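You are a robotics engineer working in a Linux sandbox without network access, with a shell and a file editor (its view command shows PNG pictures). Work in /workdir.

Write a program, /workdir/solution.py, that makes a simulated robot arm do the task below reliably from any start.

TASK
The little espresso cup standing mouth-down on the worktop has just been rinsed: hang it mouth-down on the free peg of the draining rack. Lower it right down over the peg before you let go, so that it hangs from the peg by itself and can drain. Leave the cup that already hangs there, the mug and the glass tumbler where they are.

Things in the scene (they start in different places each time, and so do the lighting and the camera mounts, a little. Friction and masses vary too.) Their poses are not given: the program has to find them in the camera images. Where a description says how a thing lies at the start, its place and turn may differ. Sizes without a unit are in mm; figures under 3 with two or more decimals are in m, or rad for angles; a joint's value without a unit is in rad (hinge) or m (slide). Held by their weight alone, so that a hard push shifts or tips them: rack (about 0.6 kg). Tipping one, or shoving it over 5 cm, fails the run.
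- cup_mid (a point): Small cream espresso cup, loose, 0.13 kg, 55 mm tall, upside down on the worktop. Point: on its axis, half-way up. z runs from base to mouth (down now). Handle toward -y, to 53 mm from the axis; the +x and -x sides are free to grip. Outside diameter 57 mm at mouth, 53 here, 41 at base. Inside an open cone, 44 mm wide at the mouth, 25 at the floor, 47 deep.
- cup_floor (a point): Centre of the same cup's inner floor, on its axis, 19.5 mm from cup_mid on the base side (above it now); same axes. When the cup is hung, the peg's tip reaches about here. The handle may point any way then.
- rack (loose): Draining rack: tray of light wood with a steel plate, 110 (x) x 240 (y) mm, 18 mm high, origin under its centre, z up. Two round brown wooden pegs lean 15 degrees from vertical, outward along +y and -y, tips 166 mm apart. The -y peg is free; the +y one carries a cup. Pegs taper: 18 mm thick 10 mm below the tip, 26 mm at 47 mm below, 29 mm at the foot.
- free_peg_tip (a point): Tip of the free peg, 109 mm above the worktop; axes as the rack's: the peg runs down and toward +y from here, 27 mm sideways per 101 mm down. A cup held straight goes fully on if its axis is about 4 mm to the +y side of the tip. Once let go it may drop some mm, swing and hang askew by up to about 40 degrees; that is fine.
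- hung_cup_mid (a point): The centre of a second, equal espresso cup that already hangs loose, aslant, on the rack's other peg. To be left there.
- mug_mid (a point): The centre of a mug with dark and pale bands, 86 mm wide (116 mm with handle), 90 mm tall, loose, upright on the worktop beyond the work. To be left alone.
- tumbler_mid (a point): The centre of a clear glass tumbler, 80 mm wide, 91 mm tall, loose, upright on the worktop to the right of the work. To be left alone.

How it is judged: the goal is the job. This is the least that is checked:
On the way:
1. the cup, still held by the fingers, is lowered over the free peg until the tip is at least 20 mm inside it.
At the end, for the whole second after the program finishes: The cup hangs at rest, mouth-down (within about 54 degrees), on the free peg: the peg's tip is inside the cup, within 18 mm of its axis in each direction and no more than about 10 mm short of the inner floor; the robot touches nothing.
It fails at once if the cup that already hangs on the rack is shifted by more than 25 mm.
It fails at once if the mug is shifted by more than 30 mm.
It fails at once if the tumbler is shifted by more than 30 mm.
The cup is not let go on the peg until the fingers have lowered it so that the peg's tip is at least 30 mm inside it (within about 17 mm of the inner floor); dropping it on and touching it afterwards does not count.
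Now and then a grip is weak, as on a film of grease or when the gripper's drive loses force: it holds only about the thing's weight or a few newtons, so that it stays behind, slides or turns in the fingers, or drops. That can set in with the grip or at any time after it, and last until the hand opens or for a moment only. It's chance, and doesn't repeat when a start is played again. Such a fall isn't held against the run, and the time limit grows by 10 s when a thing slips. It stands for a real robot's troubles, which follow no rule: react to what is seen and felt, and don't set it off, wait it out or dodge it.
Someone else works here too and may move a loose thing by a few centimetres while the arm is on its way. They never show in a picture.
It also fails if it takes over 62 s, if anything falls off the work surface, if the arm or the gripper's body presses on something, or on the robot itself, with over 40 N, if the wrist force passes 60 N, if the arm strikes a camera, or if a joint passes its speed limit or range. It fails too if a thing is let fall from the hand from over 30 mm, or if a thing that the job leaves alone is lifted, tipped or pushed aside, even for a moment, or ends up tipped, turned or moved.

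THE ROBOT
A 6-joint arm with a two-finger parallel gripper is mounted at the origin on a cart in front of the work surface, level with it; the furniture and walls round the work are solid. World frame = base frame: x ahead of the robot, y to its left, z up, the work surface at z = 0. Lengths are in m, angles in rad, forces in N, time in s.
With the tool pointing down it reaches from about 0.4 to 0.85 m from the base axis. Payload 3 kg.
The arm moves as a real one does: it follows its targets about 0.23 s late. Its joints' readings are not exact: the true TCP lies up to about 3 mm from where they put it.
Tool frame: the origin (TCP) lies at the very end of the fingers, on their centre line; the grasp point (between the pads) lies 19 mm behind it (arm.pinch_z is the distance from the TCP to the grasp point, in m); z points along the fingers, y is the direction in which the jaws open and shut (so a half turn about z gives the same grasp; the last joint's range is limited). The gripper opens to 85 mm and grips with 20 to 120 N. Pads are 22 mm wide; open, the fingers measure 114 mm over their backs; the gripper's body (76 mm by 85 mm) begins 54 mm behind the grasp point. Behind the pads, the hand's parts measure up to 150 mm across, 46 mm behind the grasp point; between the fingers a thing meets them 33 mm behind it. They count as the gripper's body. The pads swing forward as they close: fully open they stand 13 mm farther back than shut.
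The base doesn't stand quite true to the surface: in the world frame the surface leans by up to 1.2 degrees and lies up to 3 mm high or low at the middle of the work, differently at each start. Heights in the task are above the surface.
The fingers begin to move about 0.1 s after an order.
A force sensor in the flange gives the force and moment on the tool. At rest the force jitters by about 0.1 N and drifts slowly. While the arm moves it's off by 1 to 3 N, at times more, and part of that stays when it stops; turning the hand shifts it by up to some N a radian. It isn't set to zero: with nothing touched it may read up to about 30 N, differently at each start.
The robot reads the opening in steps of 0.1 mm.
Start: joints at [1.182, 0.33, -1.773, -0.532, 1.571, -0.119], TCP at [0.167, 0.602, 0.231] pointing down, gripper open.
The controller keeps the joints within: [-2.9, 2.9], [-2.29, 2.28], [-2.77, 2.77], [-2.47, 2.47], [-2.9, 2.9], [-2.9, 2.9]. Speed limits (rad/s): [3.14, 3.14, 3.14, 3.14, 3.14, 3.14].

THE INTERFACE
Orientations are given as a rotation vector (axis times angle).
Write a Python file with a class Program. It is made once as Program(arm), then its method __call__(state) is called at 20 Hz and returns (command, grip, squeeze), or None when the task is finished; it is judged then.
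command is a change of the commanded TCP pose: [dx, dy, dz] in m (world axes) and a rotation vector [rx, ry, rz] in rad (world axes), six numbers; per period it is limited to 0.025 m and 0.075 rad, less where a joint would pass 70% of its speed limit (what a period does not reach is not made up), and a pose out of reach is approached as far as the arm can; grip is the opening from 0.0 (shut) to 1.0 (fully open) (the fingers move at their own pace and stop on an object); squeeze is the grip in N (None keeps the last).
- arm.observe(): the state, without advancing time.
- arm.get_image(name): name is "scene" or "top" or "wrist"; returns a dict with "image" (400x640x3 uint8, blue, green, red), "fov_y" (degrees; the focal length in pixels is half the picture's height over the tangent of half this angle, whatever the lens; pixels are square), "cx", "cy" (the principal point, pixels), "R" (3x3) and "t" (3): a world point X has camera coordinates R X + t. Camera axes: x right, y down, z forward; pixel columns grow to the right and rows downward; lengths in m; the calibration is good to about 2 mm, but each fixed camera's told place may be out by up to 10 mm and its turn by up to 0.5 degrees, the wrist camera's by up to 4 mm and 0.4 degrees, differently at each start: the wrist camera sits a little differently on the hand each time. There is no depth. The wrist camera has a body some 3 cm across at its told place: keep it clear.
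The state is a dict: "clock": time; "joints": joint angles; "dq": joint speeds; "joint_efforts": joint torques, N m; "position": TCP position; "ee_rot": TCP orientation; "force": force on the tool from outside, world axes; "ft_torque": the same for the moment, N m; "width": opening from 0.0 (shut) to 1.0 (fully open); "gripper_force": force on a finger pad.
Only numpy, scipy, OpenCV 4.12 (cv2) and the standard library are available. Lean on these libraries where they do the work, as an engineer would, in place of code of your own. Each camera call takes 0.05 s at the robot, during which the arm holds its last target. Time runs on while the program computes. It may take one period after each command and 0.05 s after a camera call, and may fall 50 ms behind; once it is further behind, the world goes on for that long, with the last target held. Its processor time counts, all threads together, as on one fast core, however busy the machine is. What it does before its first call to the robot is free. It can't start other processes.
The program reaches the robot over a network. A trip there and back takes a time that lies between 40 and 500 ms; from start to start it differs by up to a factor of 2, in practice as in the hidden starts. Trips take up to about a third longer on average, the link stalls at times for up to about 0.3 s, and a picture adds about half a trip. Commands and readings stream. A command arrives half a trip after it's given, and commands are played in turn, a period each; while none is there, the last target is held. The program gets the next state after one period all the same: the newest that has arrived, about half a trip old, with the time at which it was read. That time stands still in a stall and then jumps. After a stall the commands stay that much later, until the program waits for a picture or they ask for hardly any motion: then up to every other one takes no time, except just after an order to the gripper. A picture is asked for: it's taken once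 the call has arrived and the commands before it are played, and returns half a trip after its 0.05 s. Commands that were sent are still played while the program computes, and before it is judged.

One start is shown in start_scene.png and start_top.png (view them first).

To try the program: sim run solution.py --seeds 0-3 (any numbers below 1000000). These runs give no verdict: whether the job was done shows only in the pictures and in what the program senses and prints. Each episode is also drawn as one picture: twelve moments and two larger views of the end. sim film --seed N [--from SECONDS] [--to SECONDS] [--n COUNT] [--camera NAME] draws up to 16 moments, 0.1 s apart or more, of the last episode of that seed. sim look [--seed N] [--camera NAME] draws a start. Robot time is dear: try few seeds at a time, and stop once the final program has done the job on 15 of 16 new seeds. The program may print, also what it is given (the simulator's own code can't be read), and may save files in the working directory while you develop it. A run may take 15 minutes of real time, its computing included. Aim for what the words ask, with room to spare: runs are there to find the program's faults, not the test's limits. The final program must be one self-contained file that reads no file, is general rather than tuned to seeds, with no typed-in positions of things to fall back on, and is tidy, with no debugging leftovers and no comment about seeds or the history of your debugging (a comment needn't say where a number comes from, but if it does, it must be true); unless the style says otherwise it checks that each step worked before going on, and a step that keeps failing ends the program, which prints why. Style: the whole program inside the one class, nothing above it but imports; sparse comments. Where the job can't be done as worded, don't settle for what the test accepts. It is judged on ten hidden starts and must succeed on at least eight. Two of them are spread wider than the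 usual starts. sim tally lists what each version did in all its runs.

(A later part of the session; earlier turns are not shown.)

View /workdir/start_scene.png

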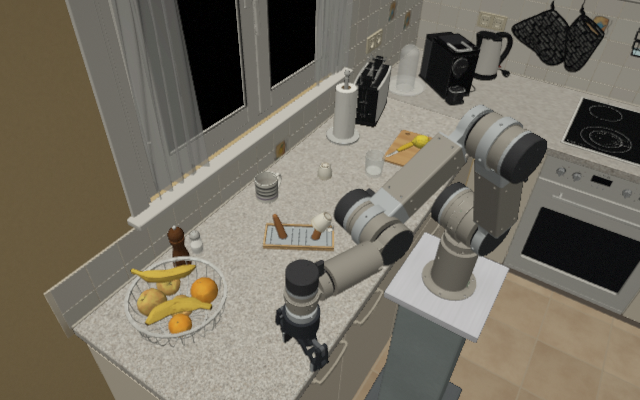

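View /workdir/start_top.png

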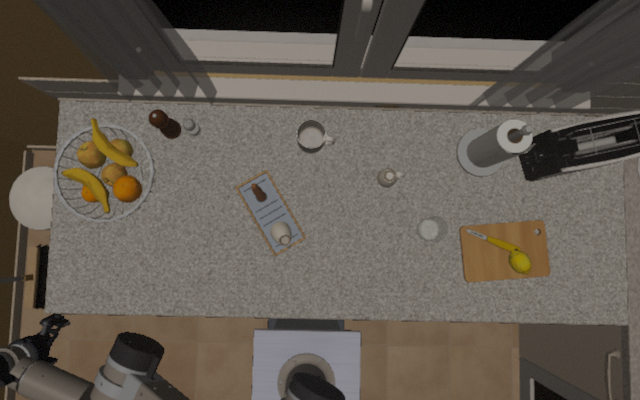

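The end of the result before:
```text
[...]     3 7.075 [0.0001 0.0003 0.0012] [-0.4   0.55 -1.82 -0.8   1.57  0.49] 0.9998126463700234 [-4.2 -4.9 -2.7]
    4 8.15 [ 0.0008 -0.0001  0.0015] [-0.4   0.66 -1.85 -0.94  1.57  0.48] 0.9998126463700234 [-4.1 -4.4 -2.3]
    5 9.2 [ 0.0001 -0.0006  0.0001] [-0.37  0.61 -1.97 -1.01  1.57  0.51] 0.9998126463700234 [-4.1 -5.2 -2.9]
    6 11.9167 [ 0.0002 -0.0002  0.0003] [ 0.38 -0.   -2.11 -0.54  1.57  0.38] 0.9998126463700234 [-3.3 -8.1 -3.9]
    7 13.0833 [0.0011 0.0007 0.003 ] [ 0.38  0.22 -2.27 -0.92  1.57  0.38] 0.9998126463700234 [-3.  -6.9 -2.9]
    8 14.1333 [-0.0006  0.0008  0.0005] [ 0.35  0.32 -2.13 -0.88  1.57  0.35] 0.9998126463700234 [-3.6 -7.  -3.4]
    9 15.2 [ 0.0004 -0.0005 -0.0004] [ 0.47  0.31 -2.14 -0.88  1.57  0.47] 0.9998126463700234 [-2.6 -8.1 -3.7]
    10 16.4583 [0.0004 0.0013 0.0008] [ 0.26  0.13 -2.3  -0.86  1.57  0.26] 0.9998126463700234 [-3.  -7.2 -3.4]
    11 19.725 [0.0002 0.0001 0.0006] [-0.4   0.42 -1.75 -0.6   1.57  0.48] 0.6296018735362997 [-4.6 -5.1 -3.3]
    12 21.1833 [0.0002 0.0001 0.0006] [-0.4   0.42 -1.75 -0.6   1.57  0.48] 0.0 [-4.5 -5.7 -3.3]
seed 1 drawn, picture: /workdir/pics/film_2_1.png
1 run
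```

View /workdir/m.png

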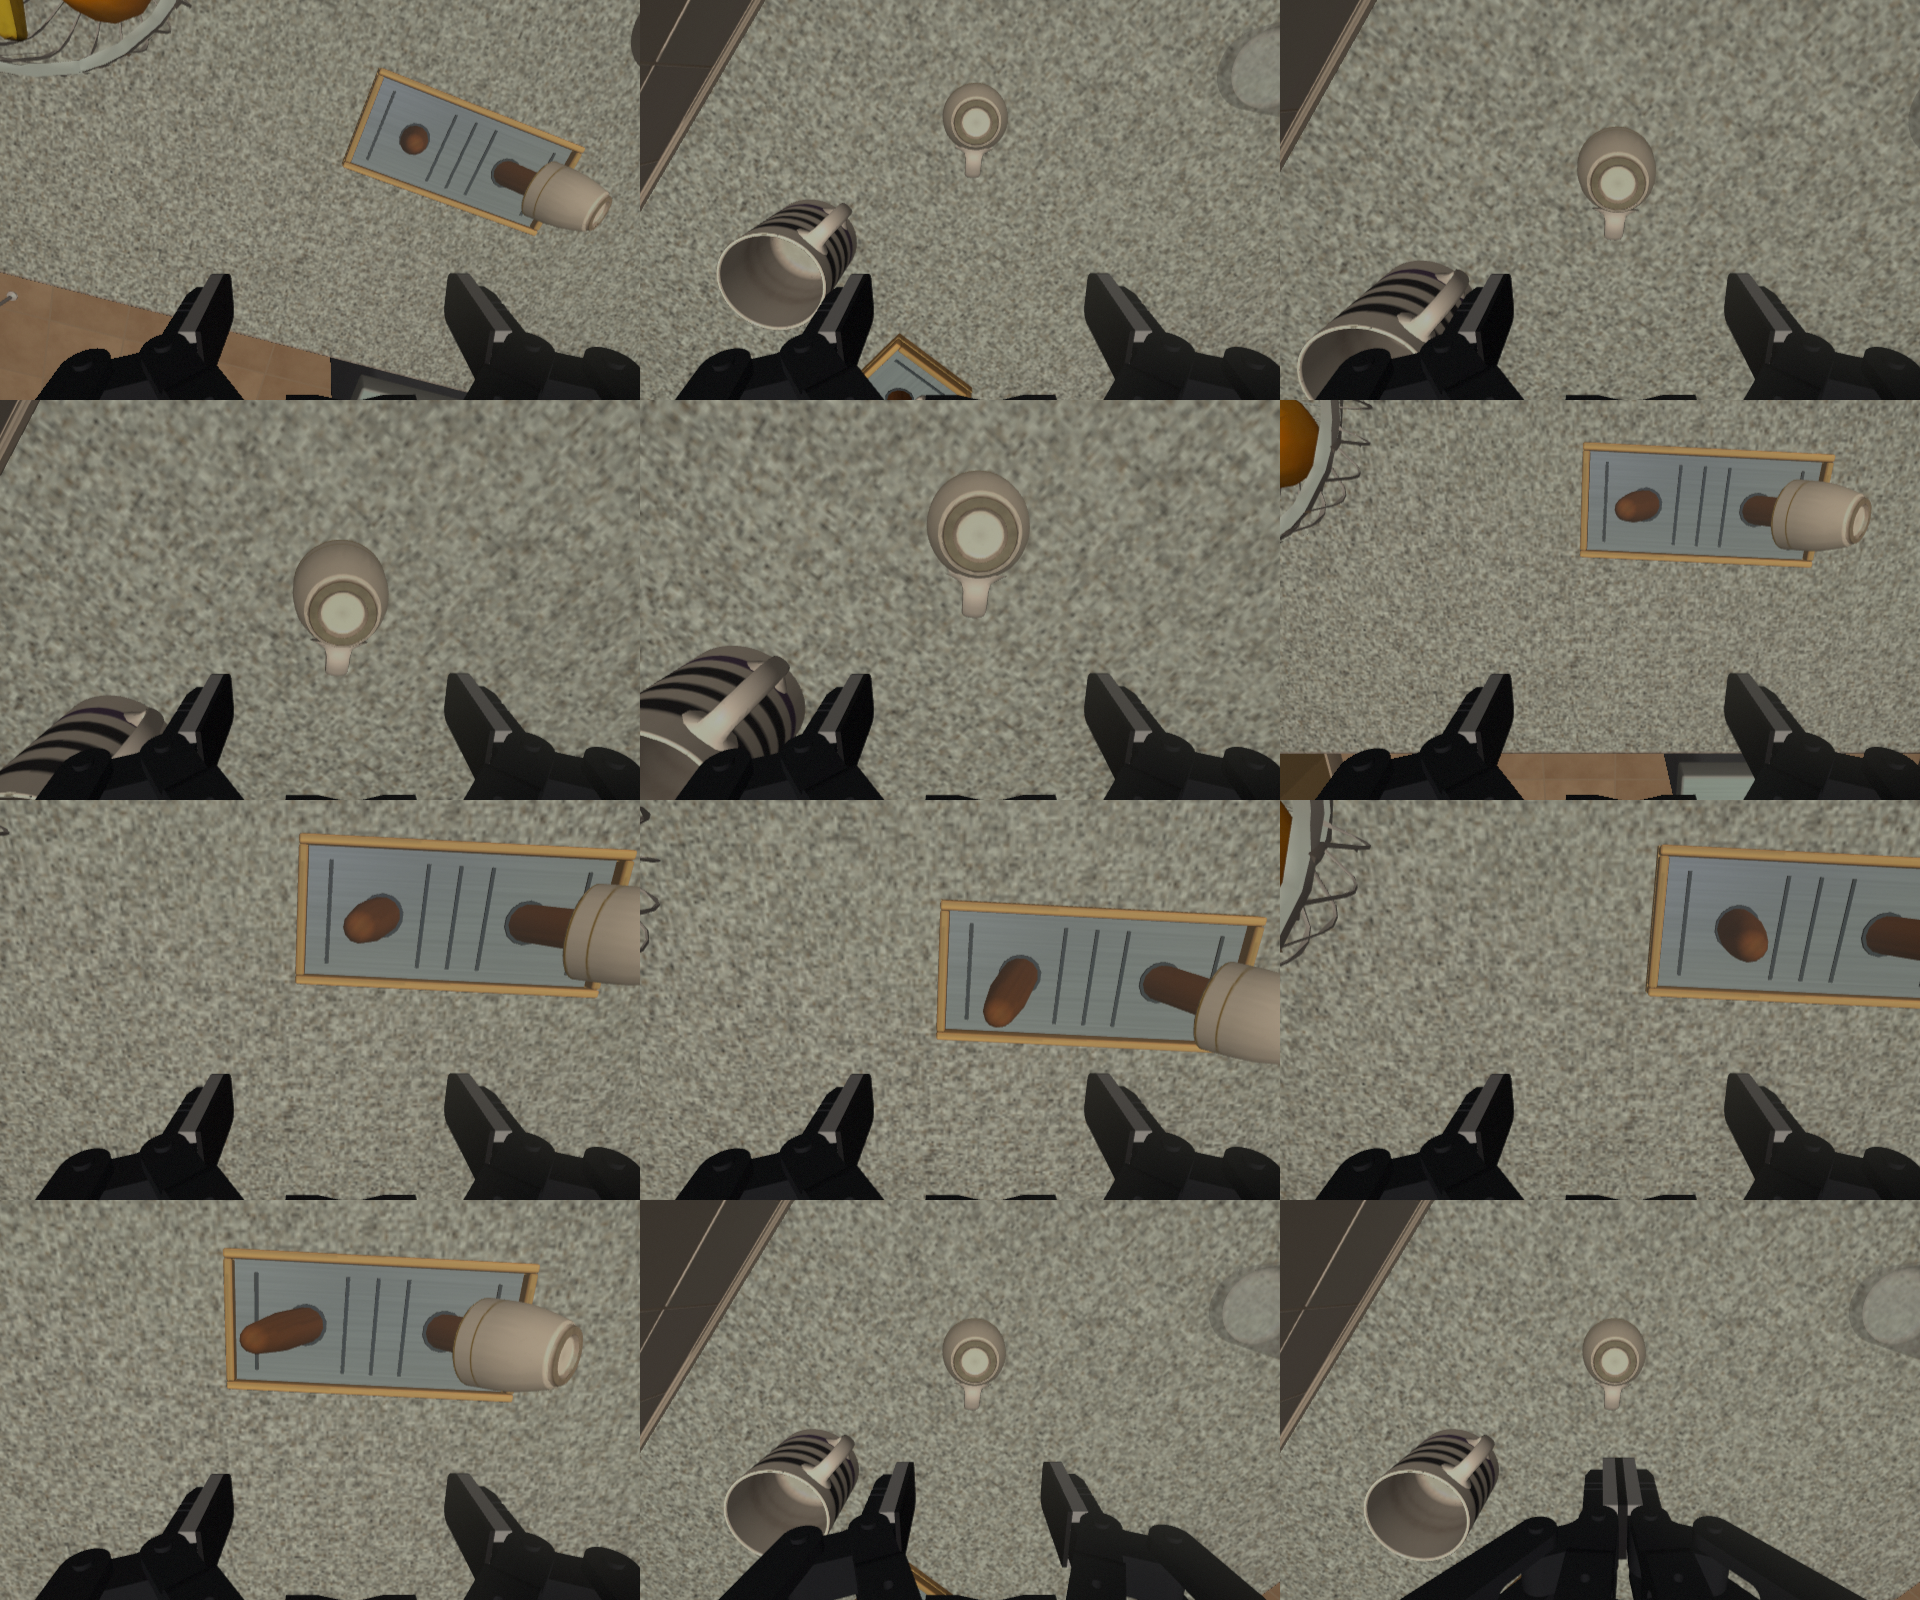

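```bash
cd /workdir; mkdir -p tops; for s in $(seq 1 8); do cp pics/look_$s.png tops/$s.png; done; for s in $(seq 9 40); do f=$(sim look --seed $s --camera top | sed 's/picture: //'); cp $f tops/$s.png; done; python3 -c "
import cv2,numpy as np,pickle
im=[cv2.imread(f'tops/{i}.png')[90:320,160:480] for i in range(11,41)]
cv2.imwrite('m.png',np.vstack([np.hstack(im[i:i+6]) for i in range(0,30,6)]))
ims,log=pickle.load(open('d/p1.pkl','rb'))
z=lambda i,x,y:cv2.resize(ims[i]['image'][y:y+160,x:x+160],None,fx=4,fy=4,interpolation=cv2.INTER_CUBIC)
cv2.imwrite('m2.png',cv2.convertScaleAbs(np.vstack([np.hstack([z(4,260,125),z(5,260,60),z(10,440,70)]),np.hstack([z(10,210,40),z(8,290,95),z(7,285,30)])]),alpha=1.4))
"
```

View /workdir/m.png

View /workdir/m2.png

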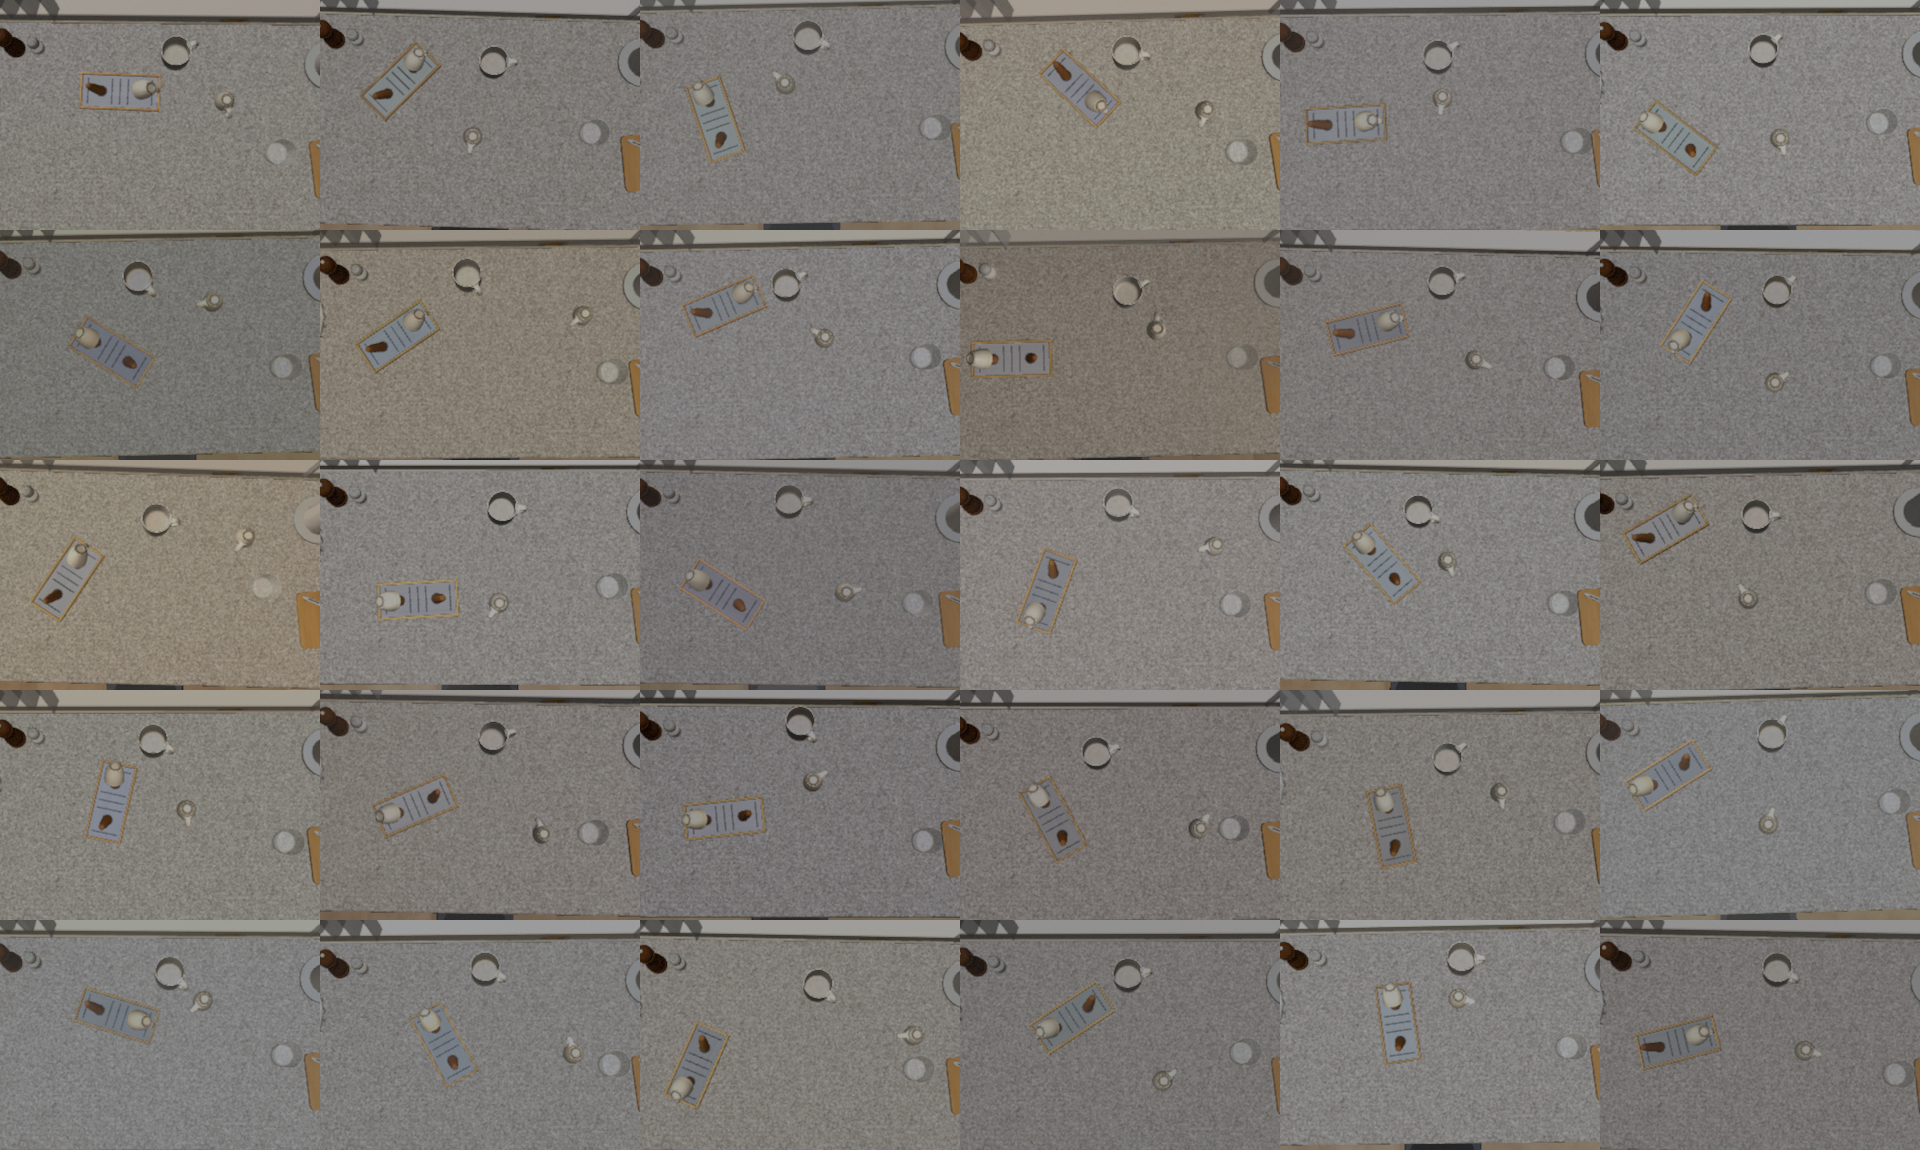

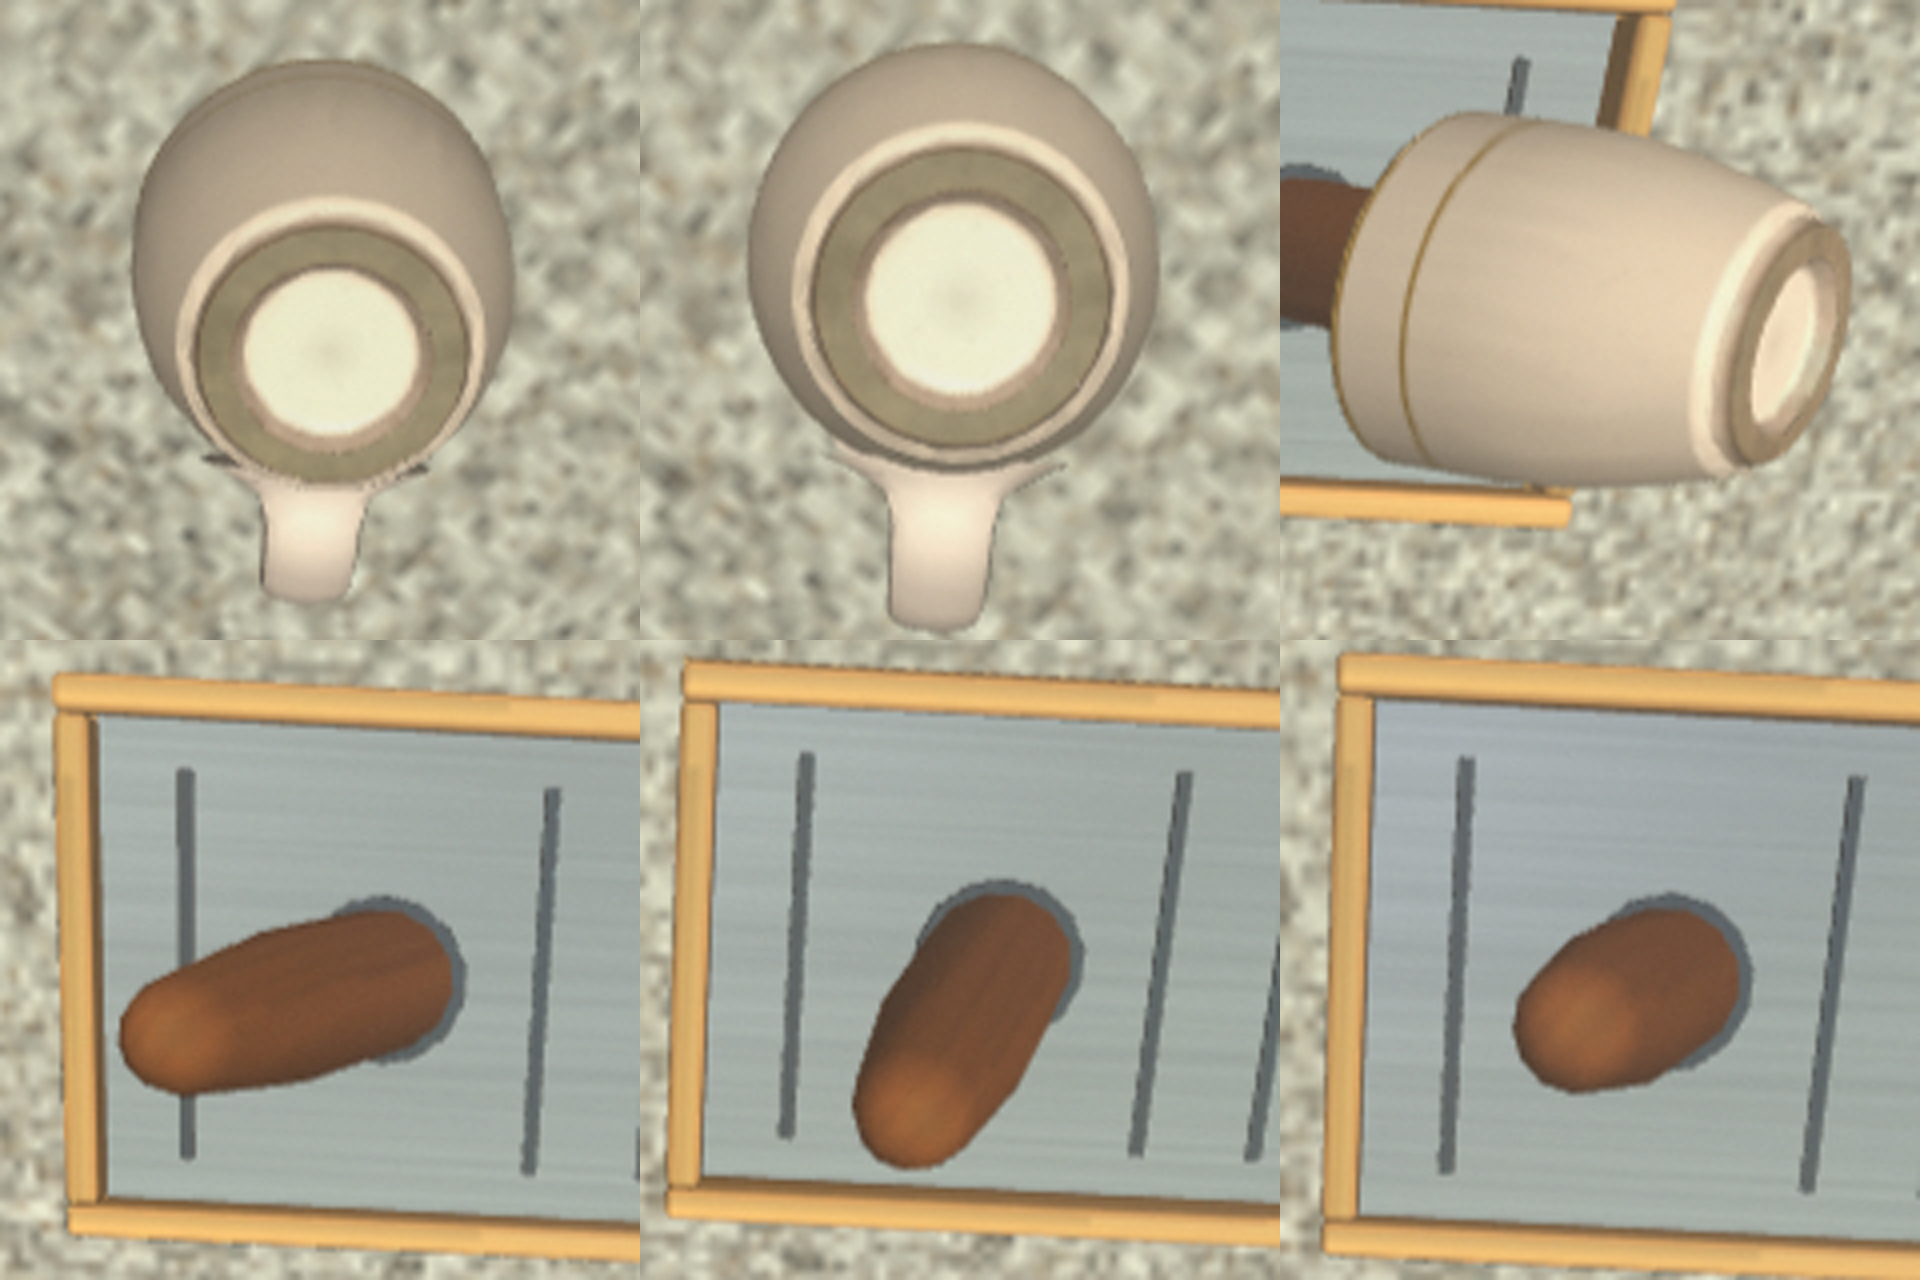

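```bash
cd /workdir; cat > t1.py <<'E'
import numpy as np, cv2, pickle, time
ims,log=pickle.load(open('d/p1.pkl','rb'))
def prep(v):
    f=200/np.tan(np.radians(v['fov_y'])/2); K=np.array([[f,0,v['cx']],[0,f,v['cy']],[0,0,1]])
    v['P']=K@np.c_[v['R'],v['t']]
    l=np.log(v['image'].astype(np.float32)+6)
    v['lum']=l.mean(2); v['warm']=l[...,2]-l[...,0]
    return v
def flat(v,ch,lo,hi,z,res):
    n=np.ceil((np.array(hi)-lo)/res).astype(int)
    H=v['P']@np.array([[res,0,lo[0]],[0,res,lo[1]],[0,0,z],[0,0,1]])
    return cv2.warpPerspective(v[ch],H,tuple(n),flags=cv2.INTER_LINEAR|cv2.WARP_INVERSE_MAP,borderMode=cv2.BORDER_REPLICATE)
def grid(h,res,a=0):
    n=int(round(h/res)); x,y=np.meshgrid(*[np.arange(-n,n+1)*res]*2)
    return x*np.cos(a)+y*np.sin(a), y*np.cos(a)-x*np.sin(a)
def corr(m,k): return cv2.filter2D(m,-1,k.astype(np.float32))
def mean(b): return b/b.sum()
lo,hi=np.array([.28,-.45]),np.array([.8,.55])
def rack(v):
    res=.003
    m=flat(v,'warm',lo,hi,.016,res); m=np.clip(m-np.median(m),-.05,.35)
    best=(-9,)
    for a in np.radians(np.arange(0,180,3)):
        x,y=grid(.145,res,a); d=np.maximum(abs(x)-.052,abs(y)-.117)
        s=corr(m,mean(abs(d)<.003)-.5*mean(abs(d-.009)<.003)-.5*mean(abs(d+.009)<.003))
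        _,val,_,loc=cv2.minMaxLoc(s)
        if val>best[0]: best=(val,lo+np.array(loc)*res,a)
    val,c,a=best
    w=[]
    for b in (a,a+np.pi):
        p=c+.072*np.array([np.sin(b),-np.cos(b)])
        w.append((flat(v,'warm',p-.009,p+.009,.07,.003)-flat(v,'lum',p-.009,p+.009,.07,.003)).mean())
    return c,a+np.pi*(w[1]>w[0]),val,abs(w[0]-w[1])
def rel(m,res):
    return m-np.median(m)
def peak(s,res,excl):
    X,Y=np.meshgrid(lo[0]+np.arange(s.shape[1])*res,lo[1]+np.arange(s.shape[0])*res)
    s=s.copy()
    for c,r in excl: s[np.hypot(X-c[0],Y-c[1])<r]=-9
    _,val,_,loc=cv2.minMaxLoc(s); return lo+np.array(loc)*res,val
for sd in range(1,41):
    t0=time.time()
    v=prep(dict(ims[0],image=cv2.imread(f'tops/{sd}.png')))
    c,a,val,dw=rack(v)
    ey=np.array([-np.sin(a),np.cos(a)]); ex=[(c+k*ey,.075) for k in (-.08,0,.08)]
    res=.002
    m=flat(v,'lum',lo,hi,.053,res); m-=np.median(m)
    x,y=grid(.06,res); r=np.hypot(x,y)
    best=None
    S=[]
    for b in np.radians(np.arange(0,360,15)):
        x,y=grid(.06,res,b)
        T=1.*(r<.011)-.6*((r>.012)&(r<.0185))-.3*((r>.022)&(r<.028))+.9*((x>.028)&(x<.05)&(abs(y)<.006))
        S.append(cv2.matchTemplate(np.pad(m,30,'edge'),cv2.GaussianBlur(T.astype(np.float32),(0,0),.8),cv2.TM_CCOEFF_NORMED))
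    S=np.array(S); s=S.max(0)
    cup,cv=peak(s,res,ex); _,c2=peak(s,res,ex+[(cup,.05)])
    i=np.round((cup-lo)/res).astype(int); h=np.radians(15*S[:,i[1],i[0]].argmax())
    m=flat(v,'lum',lo,hi,.02,res); m-=np.median(m)
    x,y=grid(.06,res); r=np.hypot(x,y)
    s=corr(m,mean(r<.028)-mean((r>.036)&(r<.046))); 
    mug,mv=peak(s,res,ex+[(cup,.06)]); tu,tv=peak(s,res,ex+[(cup,.06),(mug,.08)]); o,ov=peak(s,res,ex+[(cup,.06),(mug,.08),(tu,.08)])
    print(sd,'rack',c.round(2),round(val,2),round(dw,2),'cup',cup.round(2),round(cv,2),round(c2,2),'mug',mug.round(2),round(mv,2),tu.round(2),round(tv,2),o.round(2),round(ov,2),round(time.time()-t0,2))
    im=v['image'].copy()
    def P(p,z): q=v['P']@np.r_[p,z,1]; return tuple(np.round(q[:2]/q[2]).astype(int))
    cv2.line(im,P(c,.016),P(c-.083*ey,.109),(0,0,255)); cv2.line(im,P(cup,.05),P(cup+.06*np.array([np.cos(h),np.sin(h)]),.05),(255,0,0))
    cv2.circle(im,P(mug,.02),3,(0,255,0));cv2.circle(im,P(tu,.02),3,(0,255,255))
    cv2.imwrite(f'd/o{sd}.png',im[100:290,160:480])
im=[cv2.imread(f'd/o{i}.png') for i in range(1,41)]
cv2.imwrite('m.png',np.vstack([np.hstack(im[i:i+5]) for i in range(0,40,5)]))
E
python3 t1.py
```

View /workdir/m.png

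```text
1 rack [0.48 0.17] 0.33 1.87 cup [ 0.62 -0.18] 0.49 0.26 mug [0.8  0.44] 0.79 [0.67 0.02] 0.6 [0.71 0.48] 0.45 0.69
2 rack [0.56 0.08] 0.26 2.07 cup [ 0.41 -0.03] 0.53 0.26 mug [ 0.7 -0. ] 0.67 [0.77 0.41] 0.56 [0.69 0.46] 0.47 0.6
3 rack [0.57 0.06] 0.28 1.81 cup [ 0.6  -0.21] 0.41 0.31 mug [ 0.7  -0.16] 0.72 [0.8  0.42] 0.47 [0.69 0.46] 0.43 0.47
4 rack [0.62 0.18] 0.31 1.63 cup [ 0.5  -0.15] 0.58 0.34 mug [ 0.67 -0.04] 0.63 [0.74 0.43] 0.6 [0.66 0.48] 0.44 0.46
5 rack [0.52 0.16] 0.24 1.71 cup [0.47 0.02] 0.62 0.31 mug [ 0.7 -0. ] 0.67 [0.76 0.4 ] 0.6 [0.68 0.46] 0.4 0.54
6 rack [0.62 0.1 ] 0.25 0.98 cup [ 0.56 -0.2 ] 0.57 0.33 mug [0.8  0.41] 0.64 [ 0.68 -0.08] 0.5 [0.71 0.46] 0.31 0.52
7 rack [0.54 0.26] 0.34 2.0 cup [ 0.51 -0.05] 0.58 0.27 mug [0.8  0.45] 0.79 [0.71 0.03] 0.65 [0.8  0.55] 0.46 0.55
8 rack [0.53 0.19] 0.31 1.78 cup [ 0.4  -0.12] 0.6 0.26 mug [0.76 0.42] 0.66 [0.64 0.01] 0.6 [0.68 0.48] 0.42 0.52
9 rack [0.56 0.26] 0.26 1.96 cup [ 0.51 -0.08] 0.55 0.33 mug [ 0.69 -0.04] 0.66 [0.8 0.4] 0.51 [0.7  0.44] 0.45 0.5
10 rack [0.57 0.15] 0.26 1.04 cup [ 0.48 -0.1 ] 0.58 0.37 mug [ 0.7  -0.01] 0.49 [0.77 0.43] 0.32 [0.69 0.49] 0.27 0.46
11 rack [0.57 0.11] 0.33 1.72 cup [ 0.54 -0.21] 0.46 0.31 mug [0.76 0.4 ] 0.73 [ 0.68 -0.06] 0.7 [0.68 0.46] 0.5 0.43
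12 rack [0.6  0.22] 0.25 1.61 cup [0.44 0.01] 0.67 0.28 mug [0.8  0.41] 0.64 [ 0.65 -0.05] 0.61 [0.71 0.46] 0.44 0.43
13 rack [0.49 0.24] 0.32 1.29 cup [0.59 0.03] 0.6 0.27 mug [ 0.72 -0.04] 0.51 [0.8  0.42] 0.5 [0.7  0.46] 0.28 0.39
14 rack [0.58 0.11] 0.31 1.58 cup [ 0.51 -0.26] 0.49 0.33 mug [0.75 0.41] 0.58 [ 0.68 -0.03] 0.53 [0.67 0.47] 0.4 0.55
15 rack [0.48 0.27] 0.3 0.97 cup [ 0.55 -0.02] 0.57 0.31 mug [ 0.67 -0.01] 0.51 [0.8  0.43] 0.28 [0.7  0.46] 0.25 0.54
16 rack [0.44 0.24] 0.27 1.53 cup [ 0.43 -0.07] 0.62 0.3 mug [ 0.68 -0.02] 0.67 [0.8  0.41] 0.46 [0.7  0.45] 0.45 0.34
17 rack [0.48 0.13] 0.31 1.16 cup [ 0.62 -0.17] 0.55 0.28 mug [0.69 0.05] 0.54 [0.8  0.43] 0.5 [0.7  0.47] 0.29 0.51
18 rack [0.53 0.23] 0.25 1.7 cup [ 0.58 -0.32] 0.54 0.26 mug [0.76 0.39] 0.58 [0.7  0.02] 0.57 [0.69 0.45] 0.42 0.55
19 rack [0.62 0.21] 0.22 1.14 cup [ 0.52 -0.08] 0.56 0.3 mug [0.67 0.03] 0.55 [0.76 0.41] 0.44 [0.68 0.47] 0.25 0.52
20 rack [0.46 0.31] 0.29 1.96 cup [ 0.54 -0.12] 0.47 0.36 mug [ 0.65 -0.03] 0.43 [0.8  0.46] 0.36 [0.69 0.49] 0.34 0.41
21 rack [0.55 0.2 ] 0.24 1.01 cup [ 0.45 -0.11] 0.56 0.34 mug [ 0.68 -0.02] 0.55 [ 0.8  -0.45] 0.4 [0.76 0.41] 0.36 0.4
22 rack [0.57 0.18] 0.26 1.92 cup [ 0.39 -0.05] 0.62 0.31 mug [0.76 0.39] 0.61 [ 0.65 -0.06] 0.56 [0.68 0.45] 0.42 0.53
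23 rack [0.49 0.26] 0.29 1.68 cup [ 0.61 -0.27] 0.56 0.27 mug [0.8  0.42] 1.0 [ 0.66 -0.01] 0.45 [0.72 0.48] 0.45 0.51
24 rack [0.43 0.17] 0.3 1.67 cup [ 0.41 -0.07] 0.59 0.26 mug [0.8 0.4] 0.76 [ 0.69 -0.08] 0.71 [0.71 0.45] 0.46 0.4
25 rack [0.45 0.22] 0.3 0.96 cup [ 0.44 -0.14] 0.53 0.3 mug [0.8  0.42] 0.56 [0.71 0.02] 0.53 [0.71 0.47] 0.3 0.35
26 rack [0.45 0.2 ] 0.28 1.4 cup [ 0.58 -0.3 ] 0.58 0.28 mug [ 0.7  -0.01] 0.47 [0.76 0.41] 0.46 [0.68 0.46] 0.35 0.55
27 rack [0.54 0.16] 0.26 1.61 cup [ 0.54 -0.03] 0.56 0.27 mug [0.8  0.41] 0.85 [0.68 0.05] 0.62 [0.72 0.47] 0.45 0.5
28 rack [0.64 0.26] 0.32 1.67 cup [0.43 0.02] 0.62 0.27 mug [ 0.67 -0.  ] 0.66 [0.77 0.44] 0.48 [0.69 0.5 ] 0.47 0.51
29 rack [0.51 0.13] 0.27 1.61 cup [ 0.48 -0.09] 0.61 0.29 mug [0.76 0.4 ] 0.6 [0.68 0.  ] 0.58 [0.68 0.46] 0.42 0.55
30 rack [0.5  0.18] 0.26 1.36 cup [ 0.41 -0.19] 0.47 0.31 mug [ 0.69 -0.05] 0.62 [0.8 0.4] 0.56 [0.72 0.45] 0.3 0.51
31 rack [0.46 0.21] 0.29 2.08 cup [ 0.57 -0.05] 0.49 0.28 mug [ 0.74 -0.02] 0.78 [0.8  0.43] 0.51 [0.7  0.47] 0.48 0.52
32 rack [0.46 0.19] 0.29 1.76 cup [ 0.42 -0.24] 0.44 0.29 mug [0.65 0.05] 0.59 [0.77 0.42] 0.47 [0.69 0.48] 0.41 0.51
33 rack [0.44 0.13] 0.27 1.68 cup [ 0.53 -0.19] 0.52 0.36 mug [0.75 0.39] 0.52 [ 0.63 -0.04] 0.48 [0.67 0.45] 0.41 0.51
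34 rack [0.59 0.26] 0.28 1.07 cup [ 0.44 -0.03] 0.65 0.32 mug [ 0.7  -0.05] 0.49 [0.8  0.44] 0.32 [0.7  0.47] 0.24 0.54
35 rack [0.56 0.11] 0.28 1.0 cup [ 0.6  -0.14] 0.6 0.26 mug [ 0.68 -0.04] 0.47 [0.8  0.44] 0.29 [0.69 0.47] 0.23 0.53
36 rack [0.47 0.1 ] 0.28 1.14 cup [ 0.44 -0.29] 0.49 0.28 mug [ 0.69 -0.03] 0.53 [0.76 0.39] 0.51 [0.68 0.45] 0.33 0.53
37 rack [0.42 0.29] 0.32 1.92 cup [ 0.49 -0.35] 0.55 0.31 mug [ 0.64 -0.07] 0.56 [0.77 0.39] 0.48 [0.69 0.45] 0.43 0.49
38 rack [0.55 0.13] 0.3 1.24 cup [ 0.36 -0.13] 0.6 0.27 mug [ 0.67 -0.04] 0.58 [0.76 0.4 ] 0.54 [0.68 0.46] 0.33 0.54
39 rack [0.54 0.11] 0.25 1.63 cup [ 0.61 -0.07] 0.56 0.3 mug [0.8  0.41] 0.52 [ 0.72 -0.08] 0.52 [0.7  0.45] 0.4 0.51
40 rack [0.48 0.23] 0.3 1.42 cup [ 0.45 -0.14] 0.63 0.29 mug [ 0.69 -0.07] 0.57 [0.8 0.4] 0.46 [0.7  0.44] 0.37 0.44
```

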